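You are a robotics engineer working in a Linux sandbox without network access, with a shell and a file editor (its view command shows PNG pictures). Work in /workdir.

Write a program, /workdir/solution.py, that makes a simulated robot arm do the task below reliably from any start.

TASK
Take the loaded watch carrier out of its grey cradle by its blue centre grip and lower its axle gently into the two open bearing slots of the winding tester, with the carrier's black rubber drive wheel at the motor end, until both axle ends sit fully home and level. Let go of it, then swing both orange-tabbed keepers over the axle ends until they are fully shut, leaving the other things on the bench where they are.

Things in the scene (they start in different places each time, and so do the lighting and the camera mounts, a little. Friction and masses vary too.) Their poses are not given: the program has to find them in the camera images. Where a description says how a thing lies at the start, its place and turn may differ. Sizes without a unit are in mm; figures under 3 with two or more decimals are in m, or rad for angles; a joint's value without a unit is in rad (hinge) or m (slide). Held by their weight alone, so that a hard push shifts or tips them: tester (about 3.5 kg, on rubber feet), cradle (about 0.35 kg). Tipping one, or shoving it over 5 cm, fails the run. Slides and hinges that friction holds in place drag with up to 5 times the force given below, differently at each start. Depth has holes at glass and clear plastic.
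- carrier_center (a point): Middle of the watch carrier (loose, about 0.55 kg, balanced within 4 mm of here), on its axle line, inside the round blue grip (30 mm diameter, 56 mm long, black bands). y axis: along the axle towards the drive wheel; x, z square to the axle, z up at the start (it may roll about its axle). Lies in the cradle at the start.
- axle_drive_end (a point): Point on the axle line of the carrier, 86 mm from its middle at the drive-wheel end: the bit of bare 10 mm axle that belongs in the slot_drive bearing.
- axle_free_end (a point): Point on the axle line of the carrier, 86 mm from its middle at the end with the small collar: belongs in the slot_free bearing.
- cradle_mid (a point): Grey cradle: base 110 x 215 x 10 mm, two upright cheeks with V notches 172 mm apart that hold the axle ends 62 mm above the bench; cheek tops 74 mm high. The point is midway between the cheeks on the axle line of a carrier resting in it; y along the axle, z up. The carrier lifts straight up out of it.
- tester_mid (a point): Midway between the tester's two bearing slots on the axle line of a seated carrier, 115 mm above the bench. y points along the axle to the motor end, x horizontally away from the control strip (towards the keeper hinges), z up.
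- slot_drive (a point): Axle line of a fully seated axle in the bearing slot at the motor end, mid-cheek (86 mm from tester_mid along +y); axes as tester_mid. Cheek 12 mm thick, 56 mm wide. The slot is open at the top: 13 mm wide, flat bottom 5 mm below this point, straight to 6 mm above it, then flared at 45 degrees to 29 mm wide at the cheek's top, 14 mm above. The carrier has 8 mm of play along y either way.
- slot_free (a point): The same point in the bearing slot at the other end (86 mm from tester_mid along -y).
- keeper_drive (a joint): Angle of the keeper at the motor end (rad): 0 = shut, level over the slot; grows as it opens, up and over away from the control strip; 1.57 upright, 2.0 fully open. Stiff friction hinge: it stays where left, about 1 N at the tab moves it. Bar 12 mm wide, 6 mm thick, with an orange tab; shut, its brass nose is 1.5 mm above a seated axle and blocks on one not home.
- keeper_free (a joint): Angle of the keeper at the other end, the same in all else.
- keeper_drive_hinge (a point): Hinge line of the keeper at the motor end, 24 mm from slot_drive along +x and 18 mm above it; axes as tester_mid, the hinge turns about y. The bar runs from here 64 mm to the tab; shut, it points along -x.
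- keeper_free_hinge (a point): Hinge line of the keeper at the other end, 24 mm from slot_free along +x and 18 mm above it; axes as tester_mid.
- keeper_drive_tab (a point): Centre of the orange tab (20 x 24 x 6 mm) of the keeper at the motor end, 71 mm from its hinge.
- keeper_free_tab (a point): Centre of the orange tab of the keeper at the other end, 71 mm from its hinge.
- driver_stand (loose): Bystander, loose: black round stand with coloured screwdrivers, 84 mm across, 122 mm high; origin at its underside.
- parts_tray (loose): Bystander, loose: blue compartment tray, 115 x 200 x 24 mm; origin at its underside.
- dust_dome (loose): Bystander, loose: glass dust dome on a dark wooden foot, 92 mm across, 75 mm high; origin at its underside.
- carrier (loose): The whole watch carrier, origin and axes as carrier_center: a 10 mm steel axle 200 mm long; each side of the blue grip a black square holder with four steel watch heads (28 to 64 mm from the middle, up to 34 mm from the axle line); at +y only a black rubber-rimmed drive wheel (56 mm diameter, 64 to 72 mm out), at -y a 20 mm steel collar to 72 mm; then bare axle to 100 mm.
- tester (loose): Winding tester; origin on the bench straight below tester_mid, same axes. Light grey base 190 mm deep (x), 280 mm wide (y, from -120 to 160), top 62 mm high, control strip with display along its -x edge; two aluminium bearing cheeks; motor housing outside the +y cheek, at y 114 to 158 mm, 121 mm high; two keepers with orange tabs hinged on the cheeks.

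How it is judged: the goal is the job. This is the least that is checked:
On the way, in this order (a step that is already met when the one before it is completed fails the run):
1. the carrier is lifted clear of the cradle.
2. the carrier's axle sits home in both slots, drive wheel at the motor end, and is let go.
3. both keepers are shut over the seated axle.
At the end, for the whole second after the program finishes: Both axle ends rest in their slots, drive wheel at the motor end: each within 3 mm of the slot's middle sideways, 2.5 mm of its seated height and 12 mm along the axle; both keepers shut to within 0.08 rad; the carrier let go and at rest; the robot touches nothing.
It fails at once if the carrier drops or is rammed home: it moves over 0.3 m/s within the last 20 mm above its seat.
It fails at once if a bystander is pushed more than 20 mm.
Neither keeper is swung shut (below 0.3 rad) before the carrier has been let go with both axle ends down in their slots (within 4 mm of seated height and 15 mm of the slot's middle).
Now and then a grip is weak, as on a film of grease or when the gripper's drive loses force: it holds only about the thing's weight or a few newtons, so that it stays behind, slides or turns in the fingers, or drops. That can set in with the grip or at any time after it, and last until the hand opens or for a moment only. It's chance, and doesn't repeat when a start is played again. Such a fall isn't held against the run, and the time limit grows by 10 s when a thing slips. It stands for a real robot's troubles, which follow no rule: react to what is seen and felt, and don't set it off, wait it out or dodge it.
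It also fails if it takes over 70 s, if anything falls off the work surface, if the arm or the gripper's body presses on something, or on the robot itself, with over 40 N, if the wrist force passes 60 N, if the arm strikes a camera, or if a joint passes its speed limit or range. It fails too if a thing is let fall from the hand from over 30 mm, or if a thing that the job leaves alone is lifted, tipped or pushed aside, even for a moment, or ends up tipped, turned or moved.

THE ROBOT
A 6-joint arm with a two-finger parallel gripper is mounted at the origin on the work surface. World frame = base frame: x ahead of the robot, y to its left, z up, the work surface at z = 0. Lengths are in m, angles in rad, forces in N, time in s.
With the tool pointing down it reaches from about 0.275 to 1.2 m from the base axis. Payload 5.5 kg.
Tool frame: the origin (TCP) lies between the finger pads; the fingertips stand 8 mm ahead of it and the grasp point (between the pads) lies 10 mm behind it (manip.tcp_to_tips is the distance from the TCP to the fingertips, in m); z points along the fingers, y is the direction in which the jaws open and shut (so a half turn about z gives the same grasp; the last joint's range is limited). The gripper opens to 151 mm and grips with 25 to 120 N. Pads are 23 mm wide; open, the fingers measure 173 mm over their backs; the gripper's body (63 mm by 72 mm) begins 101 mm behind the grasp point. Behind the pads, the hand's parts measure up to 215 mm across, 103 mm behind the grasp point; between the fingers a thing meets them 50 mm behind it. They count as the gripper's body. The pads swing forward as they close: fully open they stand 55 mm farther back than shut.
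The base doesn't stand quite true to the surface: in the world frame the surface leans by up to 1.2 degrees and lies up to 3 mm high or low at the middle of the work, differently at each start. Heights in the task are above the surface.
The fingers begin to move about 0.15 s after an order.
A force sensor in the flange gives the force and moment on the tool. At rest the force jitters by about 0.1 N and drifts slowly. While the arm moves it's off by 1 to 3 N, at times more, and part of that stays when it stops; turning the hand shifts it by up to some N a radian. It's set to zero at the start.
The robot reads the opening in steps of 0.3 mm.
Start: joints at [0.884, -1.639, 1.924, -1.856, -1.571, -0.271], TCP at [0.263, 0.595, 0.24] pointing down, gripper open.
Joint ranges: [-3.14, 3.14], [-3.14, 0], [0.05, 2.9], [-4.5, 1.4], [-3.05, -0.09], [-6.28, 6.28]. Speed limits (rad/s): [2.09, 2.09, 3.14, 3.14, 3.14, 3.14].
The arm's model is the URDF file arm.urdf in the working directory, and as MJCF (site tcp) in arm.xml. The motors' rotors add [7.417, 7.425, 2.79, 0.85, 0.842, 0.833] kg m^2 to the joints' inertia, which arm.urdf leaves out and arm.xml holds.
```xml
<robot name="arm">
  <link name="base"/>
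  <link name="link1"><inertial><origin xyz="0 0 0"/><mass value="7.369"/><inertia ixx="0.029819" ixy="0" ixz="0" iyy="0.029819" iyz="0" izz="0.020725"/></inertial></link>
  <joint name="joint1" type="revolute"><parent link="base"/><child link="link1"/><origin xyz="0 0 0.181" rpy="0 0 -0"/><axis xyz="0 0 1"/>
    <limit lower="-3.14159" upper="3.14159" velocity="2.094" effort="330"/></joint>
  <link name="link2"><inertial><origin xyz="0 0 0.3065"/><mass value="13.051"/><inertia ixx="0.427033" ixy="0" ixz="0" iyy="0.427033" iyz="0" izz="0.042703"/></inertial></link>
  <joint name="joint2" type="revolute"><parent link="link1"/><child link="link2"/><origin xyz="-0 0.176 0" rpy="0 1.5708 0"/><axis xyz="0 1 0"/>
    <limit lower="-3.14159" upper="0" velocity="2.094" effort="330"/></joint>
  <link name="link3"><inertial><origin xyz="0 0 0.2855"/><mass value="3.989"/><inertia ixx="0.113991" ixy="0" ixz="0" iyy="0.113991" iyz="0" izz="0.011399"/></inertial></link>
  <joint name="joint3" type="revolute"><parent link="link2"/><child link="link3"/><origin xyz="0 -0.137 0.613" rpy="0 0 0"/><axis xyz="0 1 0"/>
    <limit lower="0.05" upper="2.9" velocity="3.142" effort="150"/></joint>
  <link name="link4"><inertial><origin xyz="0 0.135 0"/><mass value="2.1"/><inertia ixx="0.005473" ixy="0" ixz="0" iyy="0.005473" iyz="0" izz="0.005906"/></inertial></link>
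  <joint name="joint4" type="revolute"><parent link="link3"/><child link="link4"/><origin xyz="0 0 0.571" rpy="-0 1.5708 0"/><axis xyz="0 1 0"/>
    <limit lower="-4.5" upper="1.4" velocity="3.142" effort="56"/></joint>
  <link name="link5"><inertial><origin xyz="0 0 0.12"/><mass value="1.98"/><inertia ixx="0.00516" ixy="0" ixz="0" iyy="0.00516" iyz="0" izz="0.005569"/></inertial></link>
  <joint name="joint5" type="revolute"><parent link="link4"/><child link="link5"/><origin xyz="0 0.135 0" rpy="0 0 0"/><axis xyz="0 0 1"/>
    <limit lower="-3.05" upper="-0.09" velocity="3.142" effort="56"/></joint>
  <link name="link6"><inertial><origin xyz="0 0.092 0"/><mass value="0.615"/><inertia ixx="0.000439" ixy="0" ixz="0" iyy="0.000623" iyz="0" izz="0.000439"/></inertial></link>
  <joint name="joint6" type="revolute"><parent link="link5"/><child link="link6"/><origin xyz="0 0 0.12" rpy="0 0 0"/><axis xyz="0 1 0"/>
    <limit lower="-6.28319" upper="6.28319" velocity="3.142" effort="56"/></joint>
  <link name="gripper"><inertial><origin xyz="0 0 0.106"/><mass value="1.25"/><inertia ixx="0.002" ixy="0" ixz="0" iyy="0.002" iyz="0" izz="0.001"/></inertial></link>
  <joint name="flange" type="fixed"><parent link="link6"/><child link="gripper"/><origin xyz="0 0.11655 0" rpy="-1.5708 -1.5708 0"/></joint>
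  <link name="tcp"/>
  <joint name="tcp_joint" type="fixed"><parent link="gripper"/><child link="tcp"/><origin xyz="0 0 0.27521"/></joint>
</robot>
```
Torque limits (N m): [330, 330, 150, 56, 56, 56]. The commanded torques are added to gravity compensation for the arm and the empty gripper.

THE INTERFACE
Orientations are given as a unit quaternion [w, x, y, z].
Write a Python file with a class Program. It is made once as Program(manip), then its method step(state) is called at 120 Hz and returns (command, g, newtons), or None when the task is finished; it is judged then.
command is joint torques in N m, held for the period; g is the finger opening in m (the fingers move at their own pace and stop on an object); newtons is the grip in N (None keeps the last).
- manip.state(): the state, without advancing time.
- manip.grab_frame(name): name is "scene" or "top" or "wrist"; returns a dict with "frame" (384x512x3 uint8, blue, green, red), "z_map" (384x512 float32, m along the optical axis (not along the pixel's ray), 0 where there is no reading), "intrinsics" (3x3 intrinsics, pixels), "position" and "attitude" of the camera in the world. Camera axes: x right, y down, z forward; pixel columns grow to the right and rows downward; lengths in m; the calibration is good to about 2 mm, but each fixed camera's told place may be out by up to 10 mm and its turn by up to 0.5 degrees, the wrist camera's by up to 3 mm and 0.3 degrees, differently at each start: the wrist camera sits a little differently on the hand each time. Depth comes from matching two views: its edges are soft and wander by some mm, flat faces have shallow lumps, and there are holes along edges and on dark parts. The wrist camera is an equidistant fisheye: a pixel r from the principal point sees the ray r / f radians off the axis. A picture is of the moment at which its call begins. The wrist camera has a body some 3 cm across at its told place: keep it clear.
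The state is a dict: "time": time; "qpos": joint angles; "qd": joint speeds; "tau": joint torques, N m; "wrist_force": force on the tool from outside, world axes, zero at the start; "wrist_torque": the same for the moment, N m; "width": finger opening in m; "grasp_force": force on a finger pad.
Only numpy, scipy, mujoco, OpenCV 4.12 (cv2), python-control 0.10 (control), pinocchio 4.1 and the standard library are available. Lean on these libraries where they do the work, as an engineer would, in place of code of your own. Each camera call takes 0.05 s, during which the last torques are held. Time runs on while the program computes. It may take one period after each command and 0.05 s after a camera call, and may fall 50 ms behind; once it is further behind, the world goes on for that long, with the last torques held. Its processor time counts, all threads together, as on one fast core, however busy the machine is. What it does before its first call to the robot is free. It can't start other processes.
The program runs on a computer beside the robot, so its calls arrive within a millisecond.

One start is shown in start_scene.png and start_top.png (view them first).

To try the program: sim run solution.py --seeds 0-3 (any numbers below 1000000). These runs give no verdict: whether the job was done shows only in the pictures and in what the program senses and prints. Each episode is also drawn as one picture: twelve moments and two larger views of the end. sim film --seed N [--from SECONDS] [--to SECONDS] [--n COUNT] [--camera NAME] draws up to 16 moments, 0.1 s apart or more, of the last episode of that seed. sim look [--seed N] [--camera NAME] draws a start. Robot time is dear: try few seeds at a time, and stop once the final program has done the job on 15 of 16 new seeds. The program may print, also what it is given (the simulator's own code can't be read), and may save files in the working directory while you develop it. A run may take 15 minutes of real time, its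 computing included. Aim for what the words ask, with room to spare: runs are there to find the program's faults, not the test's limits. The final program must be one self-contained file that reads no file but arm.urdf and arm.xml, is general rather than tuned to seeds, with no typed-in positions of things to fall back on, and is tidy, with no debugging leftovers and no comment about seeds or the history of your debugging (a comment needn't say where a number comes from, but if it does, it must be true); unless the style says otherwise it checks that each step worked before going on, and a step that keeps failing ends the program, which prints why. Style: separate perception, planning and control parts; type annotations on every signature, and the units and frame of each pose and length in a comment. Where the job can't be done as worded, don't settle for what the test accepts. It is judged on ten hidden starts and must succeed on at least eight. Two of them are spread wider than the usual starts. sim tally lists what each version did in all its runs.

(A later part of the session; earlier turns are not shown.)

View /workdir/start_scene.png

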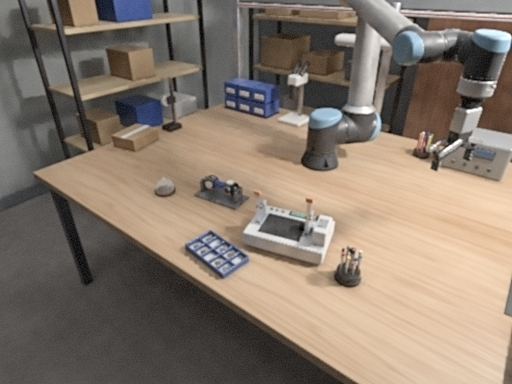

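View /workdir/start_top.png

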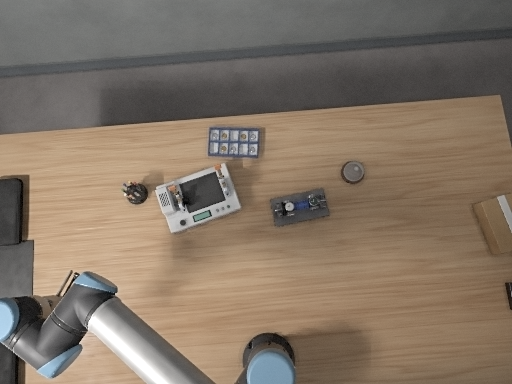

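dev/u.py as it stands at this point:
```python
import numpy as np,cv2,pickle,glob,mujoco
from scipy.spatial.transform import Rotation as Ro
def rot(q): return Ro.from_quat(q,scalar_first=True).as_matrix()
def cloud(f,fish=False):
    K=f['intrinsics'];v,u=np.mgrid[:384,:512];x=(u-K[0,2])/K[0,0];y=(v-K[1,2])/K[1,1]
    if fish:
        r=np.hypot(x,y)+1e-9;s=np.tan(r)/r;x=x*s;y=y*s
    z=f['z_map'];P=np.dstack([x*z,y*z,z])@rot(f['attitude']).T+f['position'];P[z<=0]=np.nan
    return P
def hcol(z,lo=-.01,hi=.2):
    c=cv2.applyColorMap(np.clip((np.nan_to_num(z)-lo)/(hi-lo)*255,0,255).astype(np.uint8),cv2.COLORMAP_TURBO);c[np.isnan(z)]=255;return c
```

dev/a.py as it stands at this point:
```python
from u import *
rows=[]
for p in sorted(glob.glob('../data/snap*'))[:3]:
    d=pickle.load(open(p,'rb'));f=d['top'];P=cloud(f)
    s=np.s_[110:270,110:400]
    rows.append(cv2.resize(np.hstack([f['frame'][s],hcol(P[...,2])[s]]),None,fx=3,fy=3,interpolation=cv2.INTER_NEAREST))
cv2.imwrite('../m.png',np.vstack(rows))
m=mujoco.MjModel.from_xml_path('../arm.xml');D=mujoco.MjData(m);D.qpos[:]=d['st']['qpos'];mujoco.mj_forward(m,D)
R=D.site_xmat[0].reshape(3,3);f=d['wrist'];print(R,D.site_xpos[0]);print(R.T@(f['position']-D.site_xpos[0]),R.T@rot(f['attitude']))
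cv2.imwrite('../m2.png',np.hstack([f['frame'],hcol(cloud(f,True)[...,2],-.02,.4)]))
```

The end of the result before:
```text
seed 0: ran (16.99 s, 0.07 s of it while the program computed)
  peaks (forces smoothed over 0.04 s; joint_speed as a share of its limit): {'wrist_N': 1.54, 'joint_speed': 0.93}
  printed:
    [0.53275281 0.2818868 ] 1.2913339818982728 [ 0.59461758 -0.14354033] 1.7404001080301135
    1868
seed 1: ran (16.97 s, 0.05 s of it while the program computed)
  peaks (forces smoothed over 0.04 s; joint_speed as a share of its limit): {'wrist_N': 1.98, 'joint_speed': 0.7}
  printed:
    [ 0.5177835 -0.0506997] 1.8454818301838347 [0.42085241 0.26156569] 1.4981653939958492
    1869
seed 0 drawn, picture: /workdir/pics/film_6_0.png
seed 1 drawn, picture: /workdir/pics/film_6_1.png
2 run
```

```bash
cd /workdir/dev; cat > a.py <<'E'
from u import *
fr,log=pickle.load(open('../data/col_1868.pkl','rb'))
for nm,fs in(('m',fr[1:5]),('m2',fr[5:9])):
    cv2.imwrite(f'../{nm}.png',cv2.resize(np.vstack([np.hstack([f['frame'],hcol(cloud(f,True)[...,2],-.01,.2 if nm=='m' else .11)]) for f in fs]),None,fx=1.3,fy=1.3))
for l in log[::30]:
    st=l[0];print(round(st['time'],2),((l[4]-l[5])*1e3).round(2),((l[1]-st['qpos'])*1e3).round(1),l[3].round(1),st['wrist_force'].round(1),round(st['width'],4))
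E
python a.py
```

View /workdir/m.png

View /workdir/m2.png

```text
0.0 [0. 0. 0.] [0. 0. 0. 0. 0. 0.] [-0.8  1.   1.   0.1  0.1  0. ] [0. 0. 0.] 0.1508
0.3 [ 0.04 -0.09 -0.08] [-0.2  0.   0.1  0.   0.1 -0.2] [-9.6 -2.1  1.6  0.3 -0.2 -1. ] [-1.3  0.5 -0.1] 0.1499
0.55 [ 0.04 -0.05 -0.02] [-0.2 -0.   0.1  0.   0.1 -0.2] [-13.1  -2.2   0.3   0.2   0.   -1.3] [-1.1  1.1 -1.2] 0.1499
0.8 [ 0.03 -0.02 -0.05] [-0.1  0.1  0.   0.   0.1 -0.2] [-10.7   1.1   0.1   0.2   0.   -1.2] [-1.7  1.2 -0.3] 0.1499
1.05 [-0.02  0.1  -0.01] [ 0.1  0.1 -0.1 -0.   0.1  0.1] [-4.5  7.5 -0.7 -0.1  0.2 -0.4] [-0.7  0.5  0.2] 0.1499
1.3 [0.02 0.1  0.08] [ 0.2  0.  -0.1 -0.1  0.   0.3] [ 5.1  1.8 -0.8 -0.2  0.1  0.4] [-2.3 -0.2 -0.4] 0.1499
1.55 [-0.12  0.02 -0.07] [ 0.1 -0.   0.1  0.  -0.1  0.3] [ 8.1 -0.9  1.1  0.   0.2  0.8] [-0.9  0.1 -0. ] 0.1499
1.8 [0.01 0.02 0.02] [ 0.1 -0.  -0.  -0.1 -0.1  0.2] [ 8.  -2.6  1.4  0.1  0.1  0.7] [-1.  -0.2 -0.3] 0.1499
2.05 [ 0.03 -0.1   0.  ] [-0.2  0.  -0.   0.  -0.  -0.1] [-1.1 -0.1 -0.9 -0.1  0.   0.1] [-1.5  0.7 -1. ] 0.1499
2.3 [ 0.06 -0.02  0.03] [-0.   0.  -0.1 -0.  -0.  -0. ] [-1.3  0.8  0.3  0.  -0.1 -0. ] [-1.7  1.1 -0.6] 0.1499
2.6 [-0.   -0.04 -0.07] [-0.1 -0.1  0.2 -0.2  0.1 -0. ] [-4.3  1.3  3.9 -0.4 -0.1 -0.3] [-1.6  0.8  0.5] 0.1499
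2.85 [0.04 0.05 0.06] [ 0.  -0.  -0.1 -0.   0.1  0. ] [-3.3  0.7  0.6 -0.4 -0.1 -0.3] [-1.4 -0.3  0.5] 0.1499
3.1 [0.04 0.06 0.12] [ 0.1  0.  -0.2  0.2 -0.   0.1] [ 3.9 -0.2 -3.9  0.1  0.1  0.3] [-1.1  0.7 -0.2] 0.1499
3.35 [-0.   -0.    0.01] [ 0.   0.  -0.   0.1 -0.   0.2] [ 1.  -0.6 -2.   0.1  0.   0.3] [-1.8 -0.1  0.1] 0.1499
3.6 [-0.04  0.01 -0.05] [ 0.  -0.   0.1 -0.   0.  -0. ] [3.1 0.4 1.1 0.1 0.1 0. ] [-1.8  0.6  0.1] 0.1499
3.9 [-0.01  0.01  0.  ] [ 0.1  0.  -0.   0.  -0.1  0.5] [ 3.6 -2.1  0.7  0.1  0.2  1.6] [-1.4 -0.2 -0.3] 0.1499
4.15 [-0.05  0.06 -0.02] [ 0.1 -0.   0.   0.   0.1  0.6] [ 2.  -0.5 -0.5 -0.1 -0.   3. ] [-0.3  0.  -0.2] 0.1499
4.4 [-0.   -0.04 -0.04] [-0.   0.   0.  -0.  -0.   0.3] [ 2.5 -2.  -0.3  0.  -0.1  2.6] [ 1.8 -0.8 -0. ] 0.1499
4.65 [0.01 0.01 0.  ] [-0.   0.  -0.  -0.   0.  -0.1] [ 1.1  0.4 -0.7  0.1  0.1  1.1] [ 6.1 -3.2 -0.7] 0.1499
4.9 [ 0.04 -0.06  0.01] [-0.1 -0.   0.  -0.   0.  -0.5] [-2.3  1.3 -0.3 -0.1 -0.1 -0.7] [ 7.9 -6.6  0.1] 0.1499
5.15 [-0.04 -0.02 -0.09] [-0.   0.1  0.   0.1  0.  -0.6] [-2.6  2.3  0.4 -0.  -0.1 -2. ] [ 6.8 -9.4 -0.8] 0.1499
5.4 [ 0.03 -0.04  0.04] [-0.  -0.  -0.  -0.  -0.1 -0.3] [-0.9  0.4  0.5  0.  -0.  -1.7] [ 8.1 -9.8 -0.5] 0.1499
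5.65 [-0.02  0.03  0.01] [ 0.1 -0.   0.  -0.   0.   0.2] [ 0.3 -0.5  0.5  0.1  0.2  0.1] [  8.  -10.8  -0.1] 0.1499
5.95 [0.11 0.11 0.15] [-0.1 -0.  -0.2  0.   0.4  0.1] [-1.4 -0.9 -1.6 -0.2  0.2  0.4] [  8.4 -10.9  -0.6] 0.1499
6.2 [-0.01 -0.05 -0.04] [ 0.   0.1  0.   0.1 -0.1  0.7] [ 0.7  1.7 -1.  -0.  -0.   2.5] [  8.1 -11.3   0.1] 0.1499
6.45 [0.03 0.   0.01] [ 0.   0.  -0.  -0.  -0.   0.5] [1.6 4.3 0.3 0.2 0.1 2.8] [  7.2 -12.8   0. ] 0.1499
6.7 [0.02 0.   0.01] [ 0.  -0.   0.  -0.1 -0.   0. ] [ 0.7  1.5 -0.8 -0.1  0.   1.6] [  7.1 -16.    0.7] 0.1499
6.95 [-0.05 -0.06 -0.06] [-0.   0.   0.1  0.1 -0.1 -0.4] [-0.3 -1.1 -0.3  0.  -0.1  0.1] [  2.6 -19.    0.3] 0.1499
7.2 [0.   0.03 0.05] [ 0.  -0.1 -0.  -0.   0.  -0.6] [ 1.2 -1.9  0.  -0.   0.  -1.5] [ -0.4 -19.5  -0.4] 0.1499
7.45 [-0.05 -0.01 -0.05] [-0.  -0.   0.1  0.   0.1 -0.5] [-0.  -2.6  0.1  0.1  0.1 -2. ] [ -1.9 -20.2  -0.1] 0.1499
7.7 [0.03 0.01 0.02] [-0.   0.  -0.  -0.   0.   0.1] [-1.2  1.3  0.5 -0.1 -0.1 -0.3] [ -2.5 -20.2  -0.2] 0.1499
7.95 [-0.    0.01 -0.03] [ 0.   0.   0.  -0.  -0.   0.1] [ 1.2  0.2  1.1  0.2  0.1 -0.1] [ -2.1 -19.8  -0.3] 0.1499
8.25 [ 0.06 -0.17  0.03] [-0.3 -0.1  0.1 -0.   0.1 -0.9] [-10.3  -3.3   1.7   0.   -0.1  -3.2] [ -2.6 -19.5   0.2] 0.1499
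8.5 [ 0.02 -0.11 -0.03] [-0.2 -0.   0.1  0.   0.1 -1. ] [-15.3  -2.7   1.3   0.2  -0.3  -4.7] [ -0.8 -17.9  -0.2] 0.1499
8.75 [ 0.06 -0.02  0.  ] [-0.1  0.1 -0.1  0.   0.  -0.5] [-11.3   1.1   0.1   0.1  -0.1  -4.1] [  4.1 -17.1   0.1] 0.1499
9.0 [0.09 0.09 0.05] [ 0.2  0.1 -0.2 -0.  -0.   0.4] [-2.6  8.8 -0.6  0.1  0.  -1.1] [  6.  -16.6   0.9] 0.1499
9.25 [-0.02  0.2  -0.03] [ 0.3 -0.   0.   0.  -0.   1. ] [10.4  3.8  0.3  0.2  0.2  1.9] [  8.5 -11.6   0.3] 0.1499
9.5 [-0.01  0.13  0.06] [ 0.2 -0.2  0.   0.   0.   1. ] [ 9.7 -2.6  0.9  0.2  0.1  3.5] [ 7.3 -8.3 -0.2] 0.1499
9.75 [-0.03  0.01 -0.05] [ 0.1  0.   0.   0.  -0.1  0.4] [ 5.6 -5.  -0.1  0.2  0.   2.2] [ 7.4 -7.3 -0.3] 0.1499
10.0 [ 0.01 -0.07 -0.04] [-0.1  0.1 -0.  -0.   0.  -0.3] [ 0.8 -0.5  0.4 -0.1  0.  -0. ] [ 7.8 -5.9  0.3] 0.1499
10.3 [-0.13  0.05 -0.25] [-0.1  0.1  0.3 -0.   0.   0.2] [ 1.1 -0.   3.3 -0.3  0.1 -0. ] [ 7.8 -6.1  1. ] 0.1499
10.55 [ 0.03 -0.04 -0.03] [-0.  -0.   0.1 -0.2 -0.  -0.1] [-0.8  2.9  4.8 -1.  -0.1 -0.2] [ 8.2 -5.8  1.7] 0.1499
10.8 [0.06 0.01 0.11] [ 0.1  0.  -0.2  0.2  0.   0. ] [ 0.1  2.2 -1.1 -0.  -0.1 -0.1] [ 6.8 -6.9 -0.1] 0.1499
11.05 [ 0.01 -0.01  0.09] [ 0.  -0.  -0.2  0.3 -0.   0.1] [ 1.9 -2.2 -4.1  0.7 -0.   0.2] [ 7.6 -6.  -1. ] 0.1499
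11.3 [-0.08 -0.   -0.12] [-0.1  0.1  0.2 -0.1 -0.  -0. ] [ 0.7 -1.   0.4 -0.1 -0.  -0. ] [ 7.2 -5.9 -0.2] 0.1499
11.55 [ 0.02 -0.04 -0.01] [-0.   0.1 -0.1  0.  -0.1  0. ] [ 0.2  0.2  0.1  0.1  0.  -0. ] [ 7.2 -5.8 -0.2] 0.1499
11.85 [0.01 0.04 0.01] [ 0.1  0.  -0.1  0.1  0.  -0.7] [-1.8  3.5  0.1  0.1 -0.  -2.4] [ 6.9 -5.9  0. ] 0.1499
12.1 [0.01 0.01 0.02] [ 0.  -0.  -0.   0.  -0.  -0.5] [ 0.3  3.6 -0.4  0.1 -0.  -2.8] [ 6.  -4.2 -0.7] 0.1499
12.35 [-0.02  0.02 -0.02] [ 0.   0.  -0.   0.1 -0.  -0.1] [-0.7  3.  -0.9 -0.  -0.  -1.9] [ 4.1 -0.7 -0.4] 0.1499
12.6 [-0.02  0.03 -0.03] [ 0.  -0.   0.1 -0.   0.   0.4] [ 1.8  0.8 -0.6 -0.1  0.1 -0.1] [0.4 0.7 0.4] 0.1499
12.85 [-0.02 -0.02 -0.02] [-0.  -0.   0.  -0.  -0.   0.5] [0.6 0.6 2.3 0.2 0.1 1.4] [-4.2  0.2  0.2] 0.1499
13.1 [-0.03  0.03 -0.06] [-0.   0.   0.   0.   0.1  0.5] [-0.5 -1.5  1.1 -0.1  0.2  1.9] [-5.4  0.2 -0.4] 0.1499
13.35 [ 0.    0.04 -0.01] [ 0. -0.  0. -0.  0. -0.] [-1.3  1.1  1.  -0.  -0.   0.6] [-6.7 -0.6 -0.2] 0.1499
13.6 [0.01 0.01 0.02] [ 0.  -0.  -0.   0.1 -0.  -0.1] [ 1.2 -1.9 -1.4 -0.1 -0.  -0. ] [-6.8 -0.8 -0.2] 0.1499
13.9 [0.01 0.01 0.08] [ 0.  -0.1 -0.1  0.1 -0.  -0. ] [ 1.9 -3.2 -1.7  0.1  0.1 -0. ] [-6.6 -0.8 -0.4] 0.1499
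14.15 [ 0.03 -0.04  0.03] [-0.   0.  -0.1  0.   0.   0. ] [ 1.6 -1.6  0.4  0.4  0.1  0.1] [-6.2 -0.1 -0.6] 0.1201
14.4 [-0.06  0.04 -0.03] [ 0.  -0.1  0.1  0.  -0.   0. ] [ 2.1 -1.9  0.6  0.4  0.   0.1] [-5.4 -1.4 -0.8] 0.0745
14.65 [-0.   -0.01 -0.04] [-0.   0.1  0.  -0.   0.  -0.1] [-1.3  0.6  0.4  0.  -0.1 -0.1] [-6.1 -0.8 -0.6] 0.0343
14.9 [ 0.03 -0.02  0.03] [-0.  -0.   0.  -0.1  0.  -0. ] [-0.7  0.8 -0.  -0.3  0.  -0.2] [-6.2 -0.8 -0.2] 0.0
15.15 [-0.03  0.01 -0.07] [-0.   0.   0.1 -0.  -0.   0.1] [-1.6  1.9  1.3 -0.1  0.   0.1] [-7.  -0.6  0.1] -0.0
15.4 [ 0.03  0.08 -0.01] [ 0.1  0.  -0.   0.   0.1 -0.1] [ 2.3 -0.2  0.5  0.2  0.1  0.1] [-6.4 -1.  -0.1] 0.0
```

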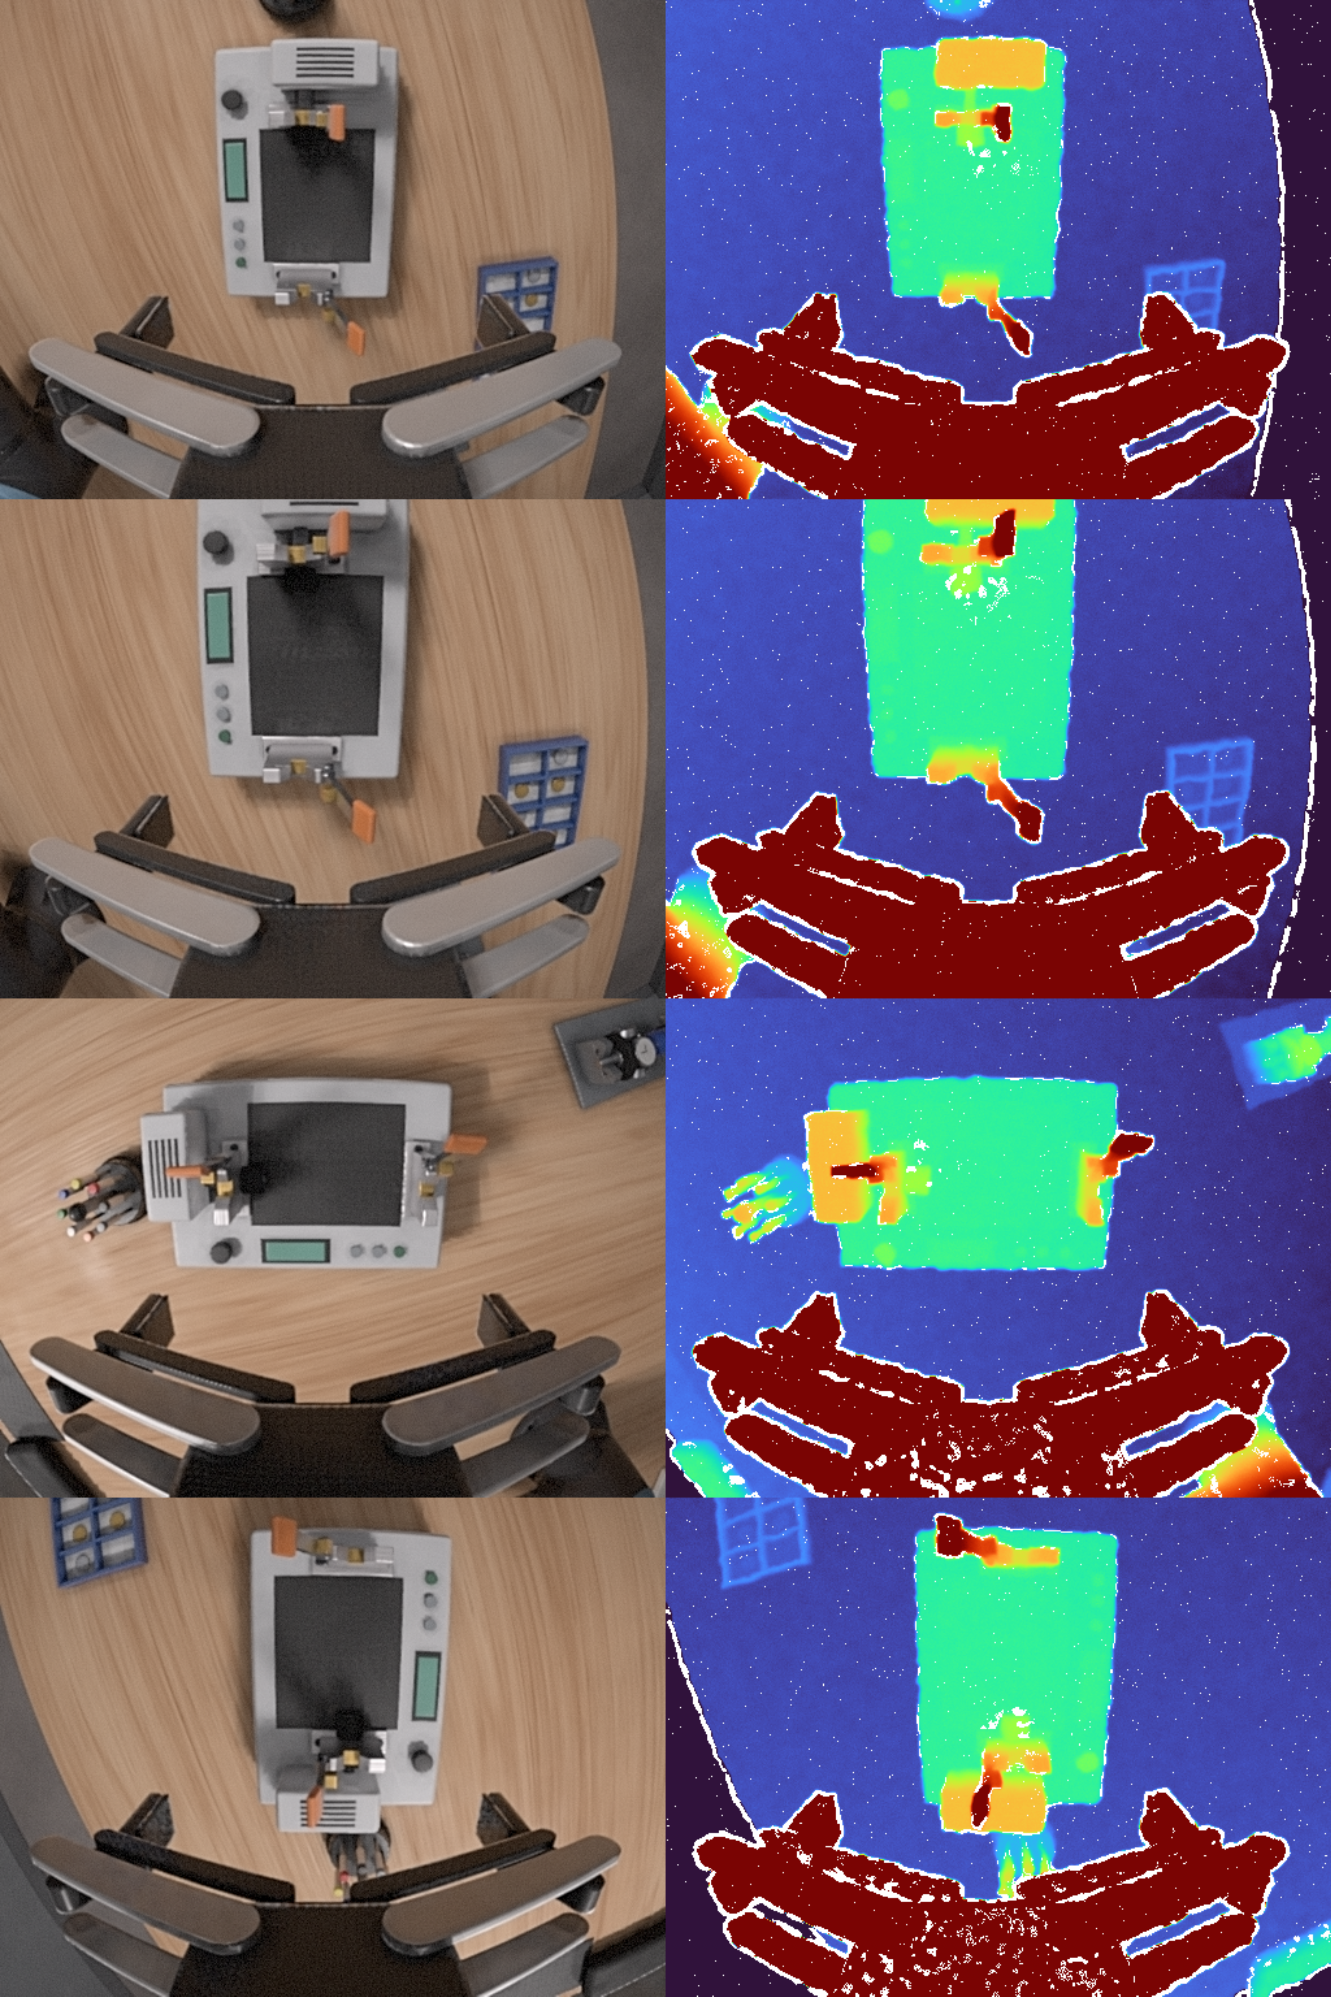

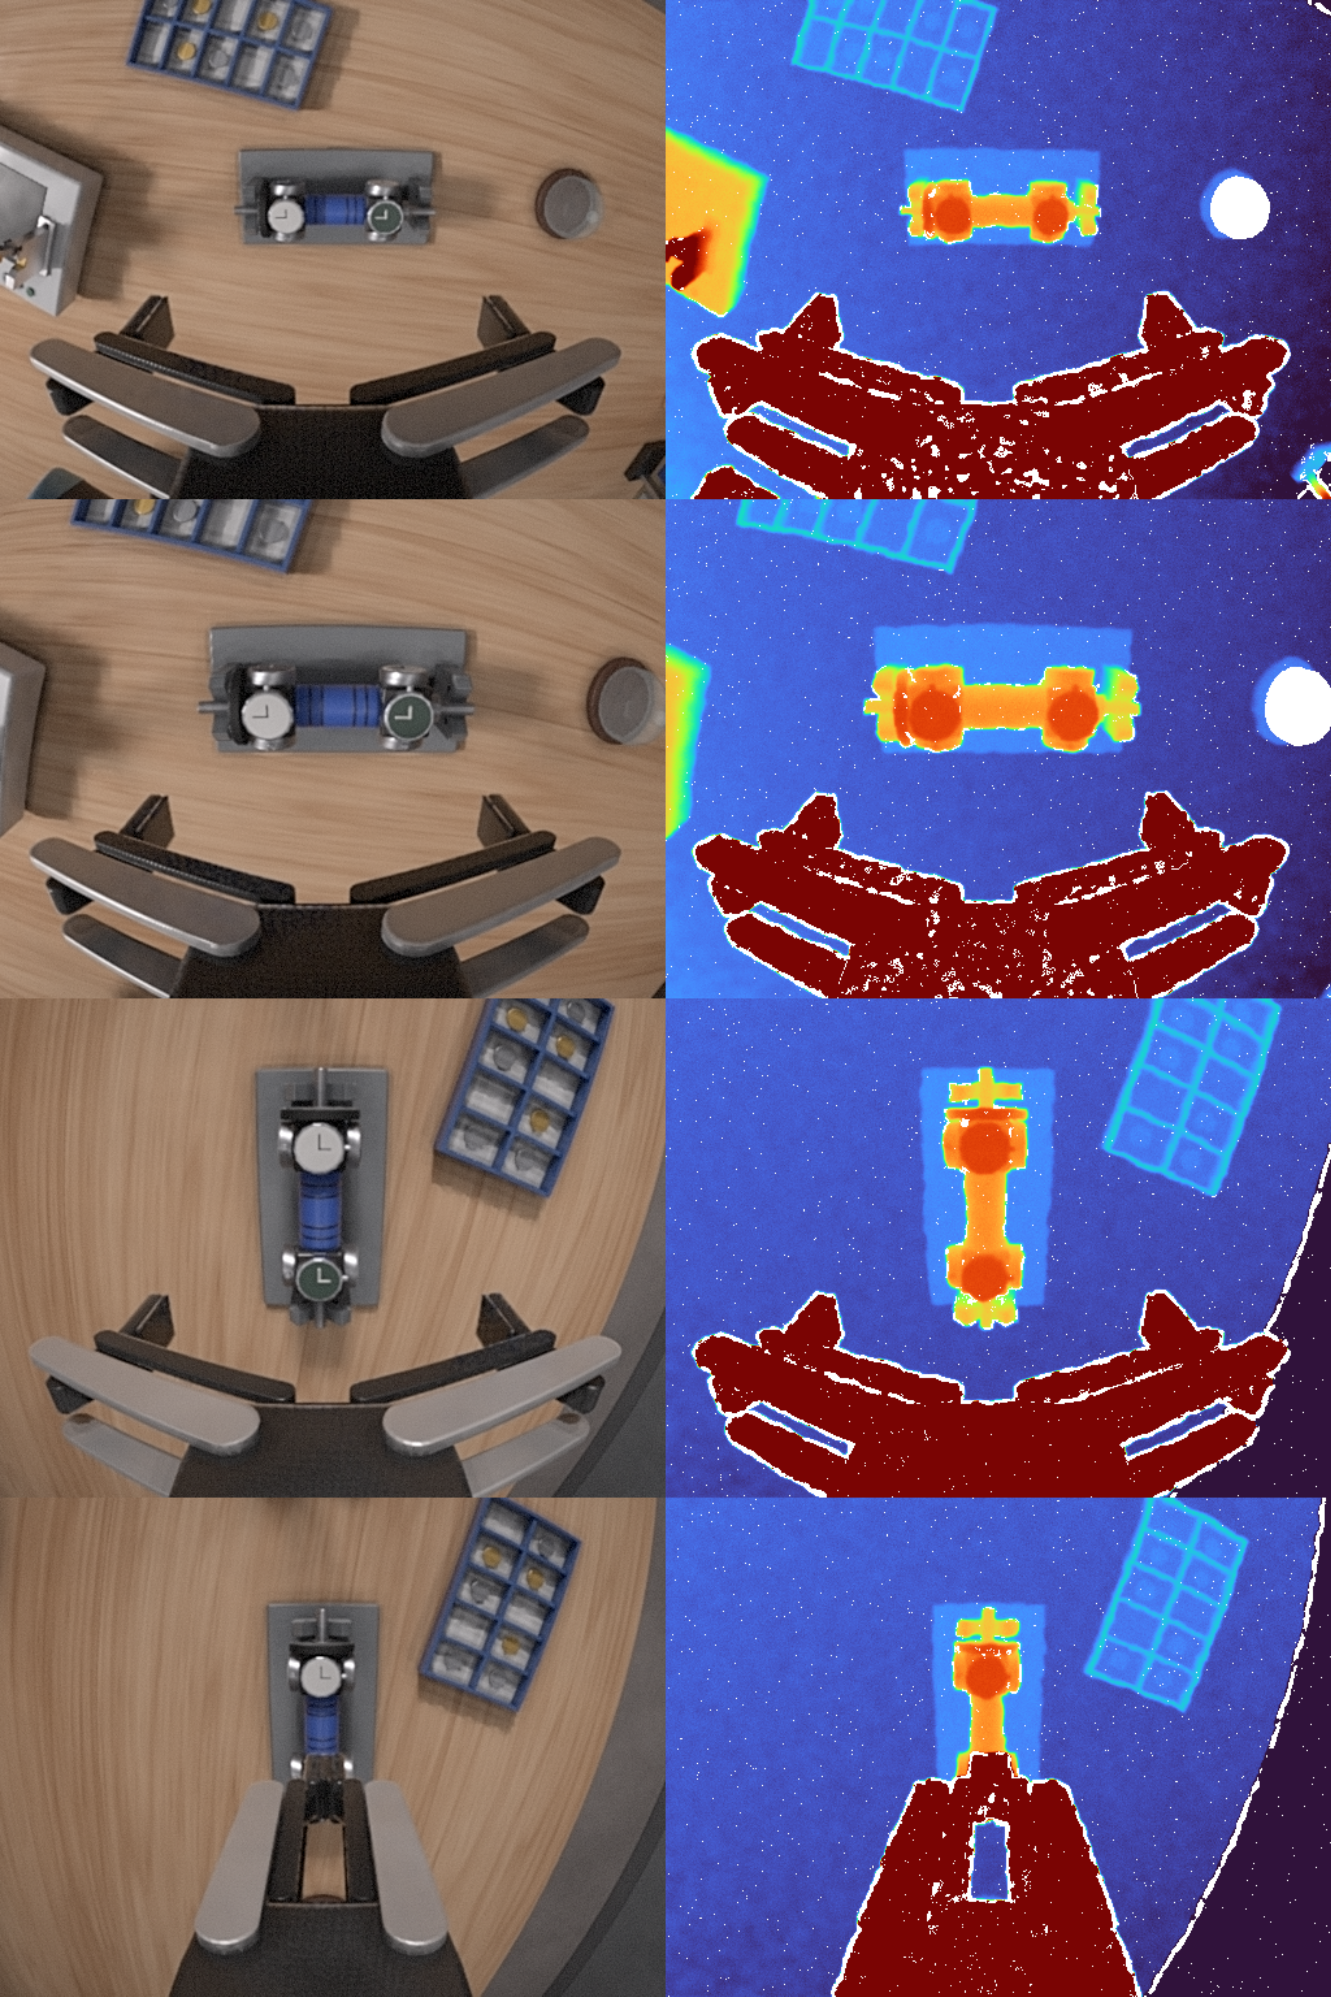

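```bash
cd /workdir/dev; cat > a.py <<'E'
from u import *
def plane(X):
    m=abs(X[:,2])<.03
    for t in(.01,.004,.002):
        c=np.linalg.lstsq(np.c_[X[m,:2]-[.55,0],np.ones(m.sum())],X[m,2],rcond=None)[0];r=X[:,2]-np.c_[X[:,:2]-[.55,0],np.ones(len(X))]@c;m=abs(r)<t
    return c,r,m
out=[];res=[]
for fn in('1868','1869'):
  fr,log=pickle.load(open(f'../data/col_{fn}.pkl','rb'))
  for f in fr:
    P=cloud(f,f['n']!='top');X=P.reshape(-1,3);ok=np.isfinite(X[:,2]);C=f['frame'].reshape(-1,3)[ok];X=X[ok]
    c,r,m=plane(X);print(f['n'],np.degrees(c[:2]).round(2),round(c[2]*1e3,1),(r[m].std()*1e3).round(2),end=' ')
    if f['n'][0]=='t':
        print(np.median(r[abs(r-.062)<.004]),np.median(r[abs(r-.121)<.004]))
    else: print()
    if fn=='1868':
        H=np.full(384*512,np.nan);H[ok]=r;res.append(hcol(H.reshape(384,512),-.004,.004))
    if f['n'] in('t0','t1','t2','t3') and fn=='1868':
        y=1.2913;Rz=np.array([[np.sin(y),np.cos(y)],[-np.cos(y),np.sin(y)]]);L=(X[:,:2]-[.5327,.2819])@Rz
        k=(r>.03)&(r<.225)&(abs(L[:,0])<.14)&(abs(L[:,1])<.19);im=np.zeros((1140,840,3),np.uint8);o=np.argsort(r[k])
        for l,cc in zip(L[k][o],C[k][o]): cv2.circle(im,(int(420+l[0]*3000),int(570-l[1]*3000)),2,cc.tolist(),-1)
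        for g in range(0,1140,60): im[g,::4]=(0,255,0)
        for g in range(0,840,60): im[::4,g]=(0,255,0)
        out.append(im)
cv2.imwrite('../m.png',np.vstack([np.hstack(out[:2]),np.hstack(out[2:])]))
cv2.imwrite('../m2.png',np.vstack([np.hstack(res[i:i+3]) for i in(0,3,6)]))
E
python a.py
```

View /workdir/m.png

View /workdir/m2.png

```text
top [-0.1   0.76] 14.4 1.14 0.062208104826348226 0.11979583962162323
t0 [-0.36  0.64] 2.3 0.89 0.06306964504075878 0.12169029635656833
t1 [-0.36  0.64] 2.4 0.84 0.06315605048632734 0.12132573811249965
t2 [-0.07  0.98] 0.8 0.86 0.06310096805778567 0.12153400545354458
t3 [0.28 0.66] 2.2 0.86 0.0631535036269866 0.12134952941119588
c0 [-0.17  0.94] 3.3 0.86 
c1 [-0.17  0.93] 3.5 0.78 
c2 [-0.31  0.52] 2.7 0.79 
c3 [-0.33  0.52] 2.5 0.83 
top [-1.12  0.37] -1.3 1.14 0.062167072747474184 0.12071113871942846
t0 [-1.07 -0.2 ] -1.8 0.89 0.06327070843865251 0.12202668383327572
t1 [-1.07 -0.21] -1.5 0.86 0.06338100360788351 0.1220873074346093
t2 [-1.11  0.04] -1.3 0.87 0.0633162220299552 0.12197190787825389
t3 [-0.86  0.08] -1.2 0.87 0.06329770544070017 0.12207190635058635
c0 [-1.06  0.08] -2.2 0.86 
c1 [-1.06  0.07] -1.5 0.77 
c2 [-1.12 -0.17] -0.7 0.78 
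c3 [-1.11 -0.16] -1.0 0.83
```

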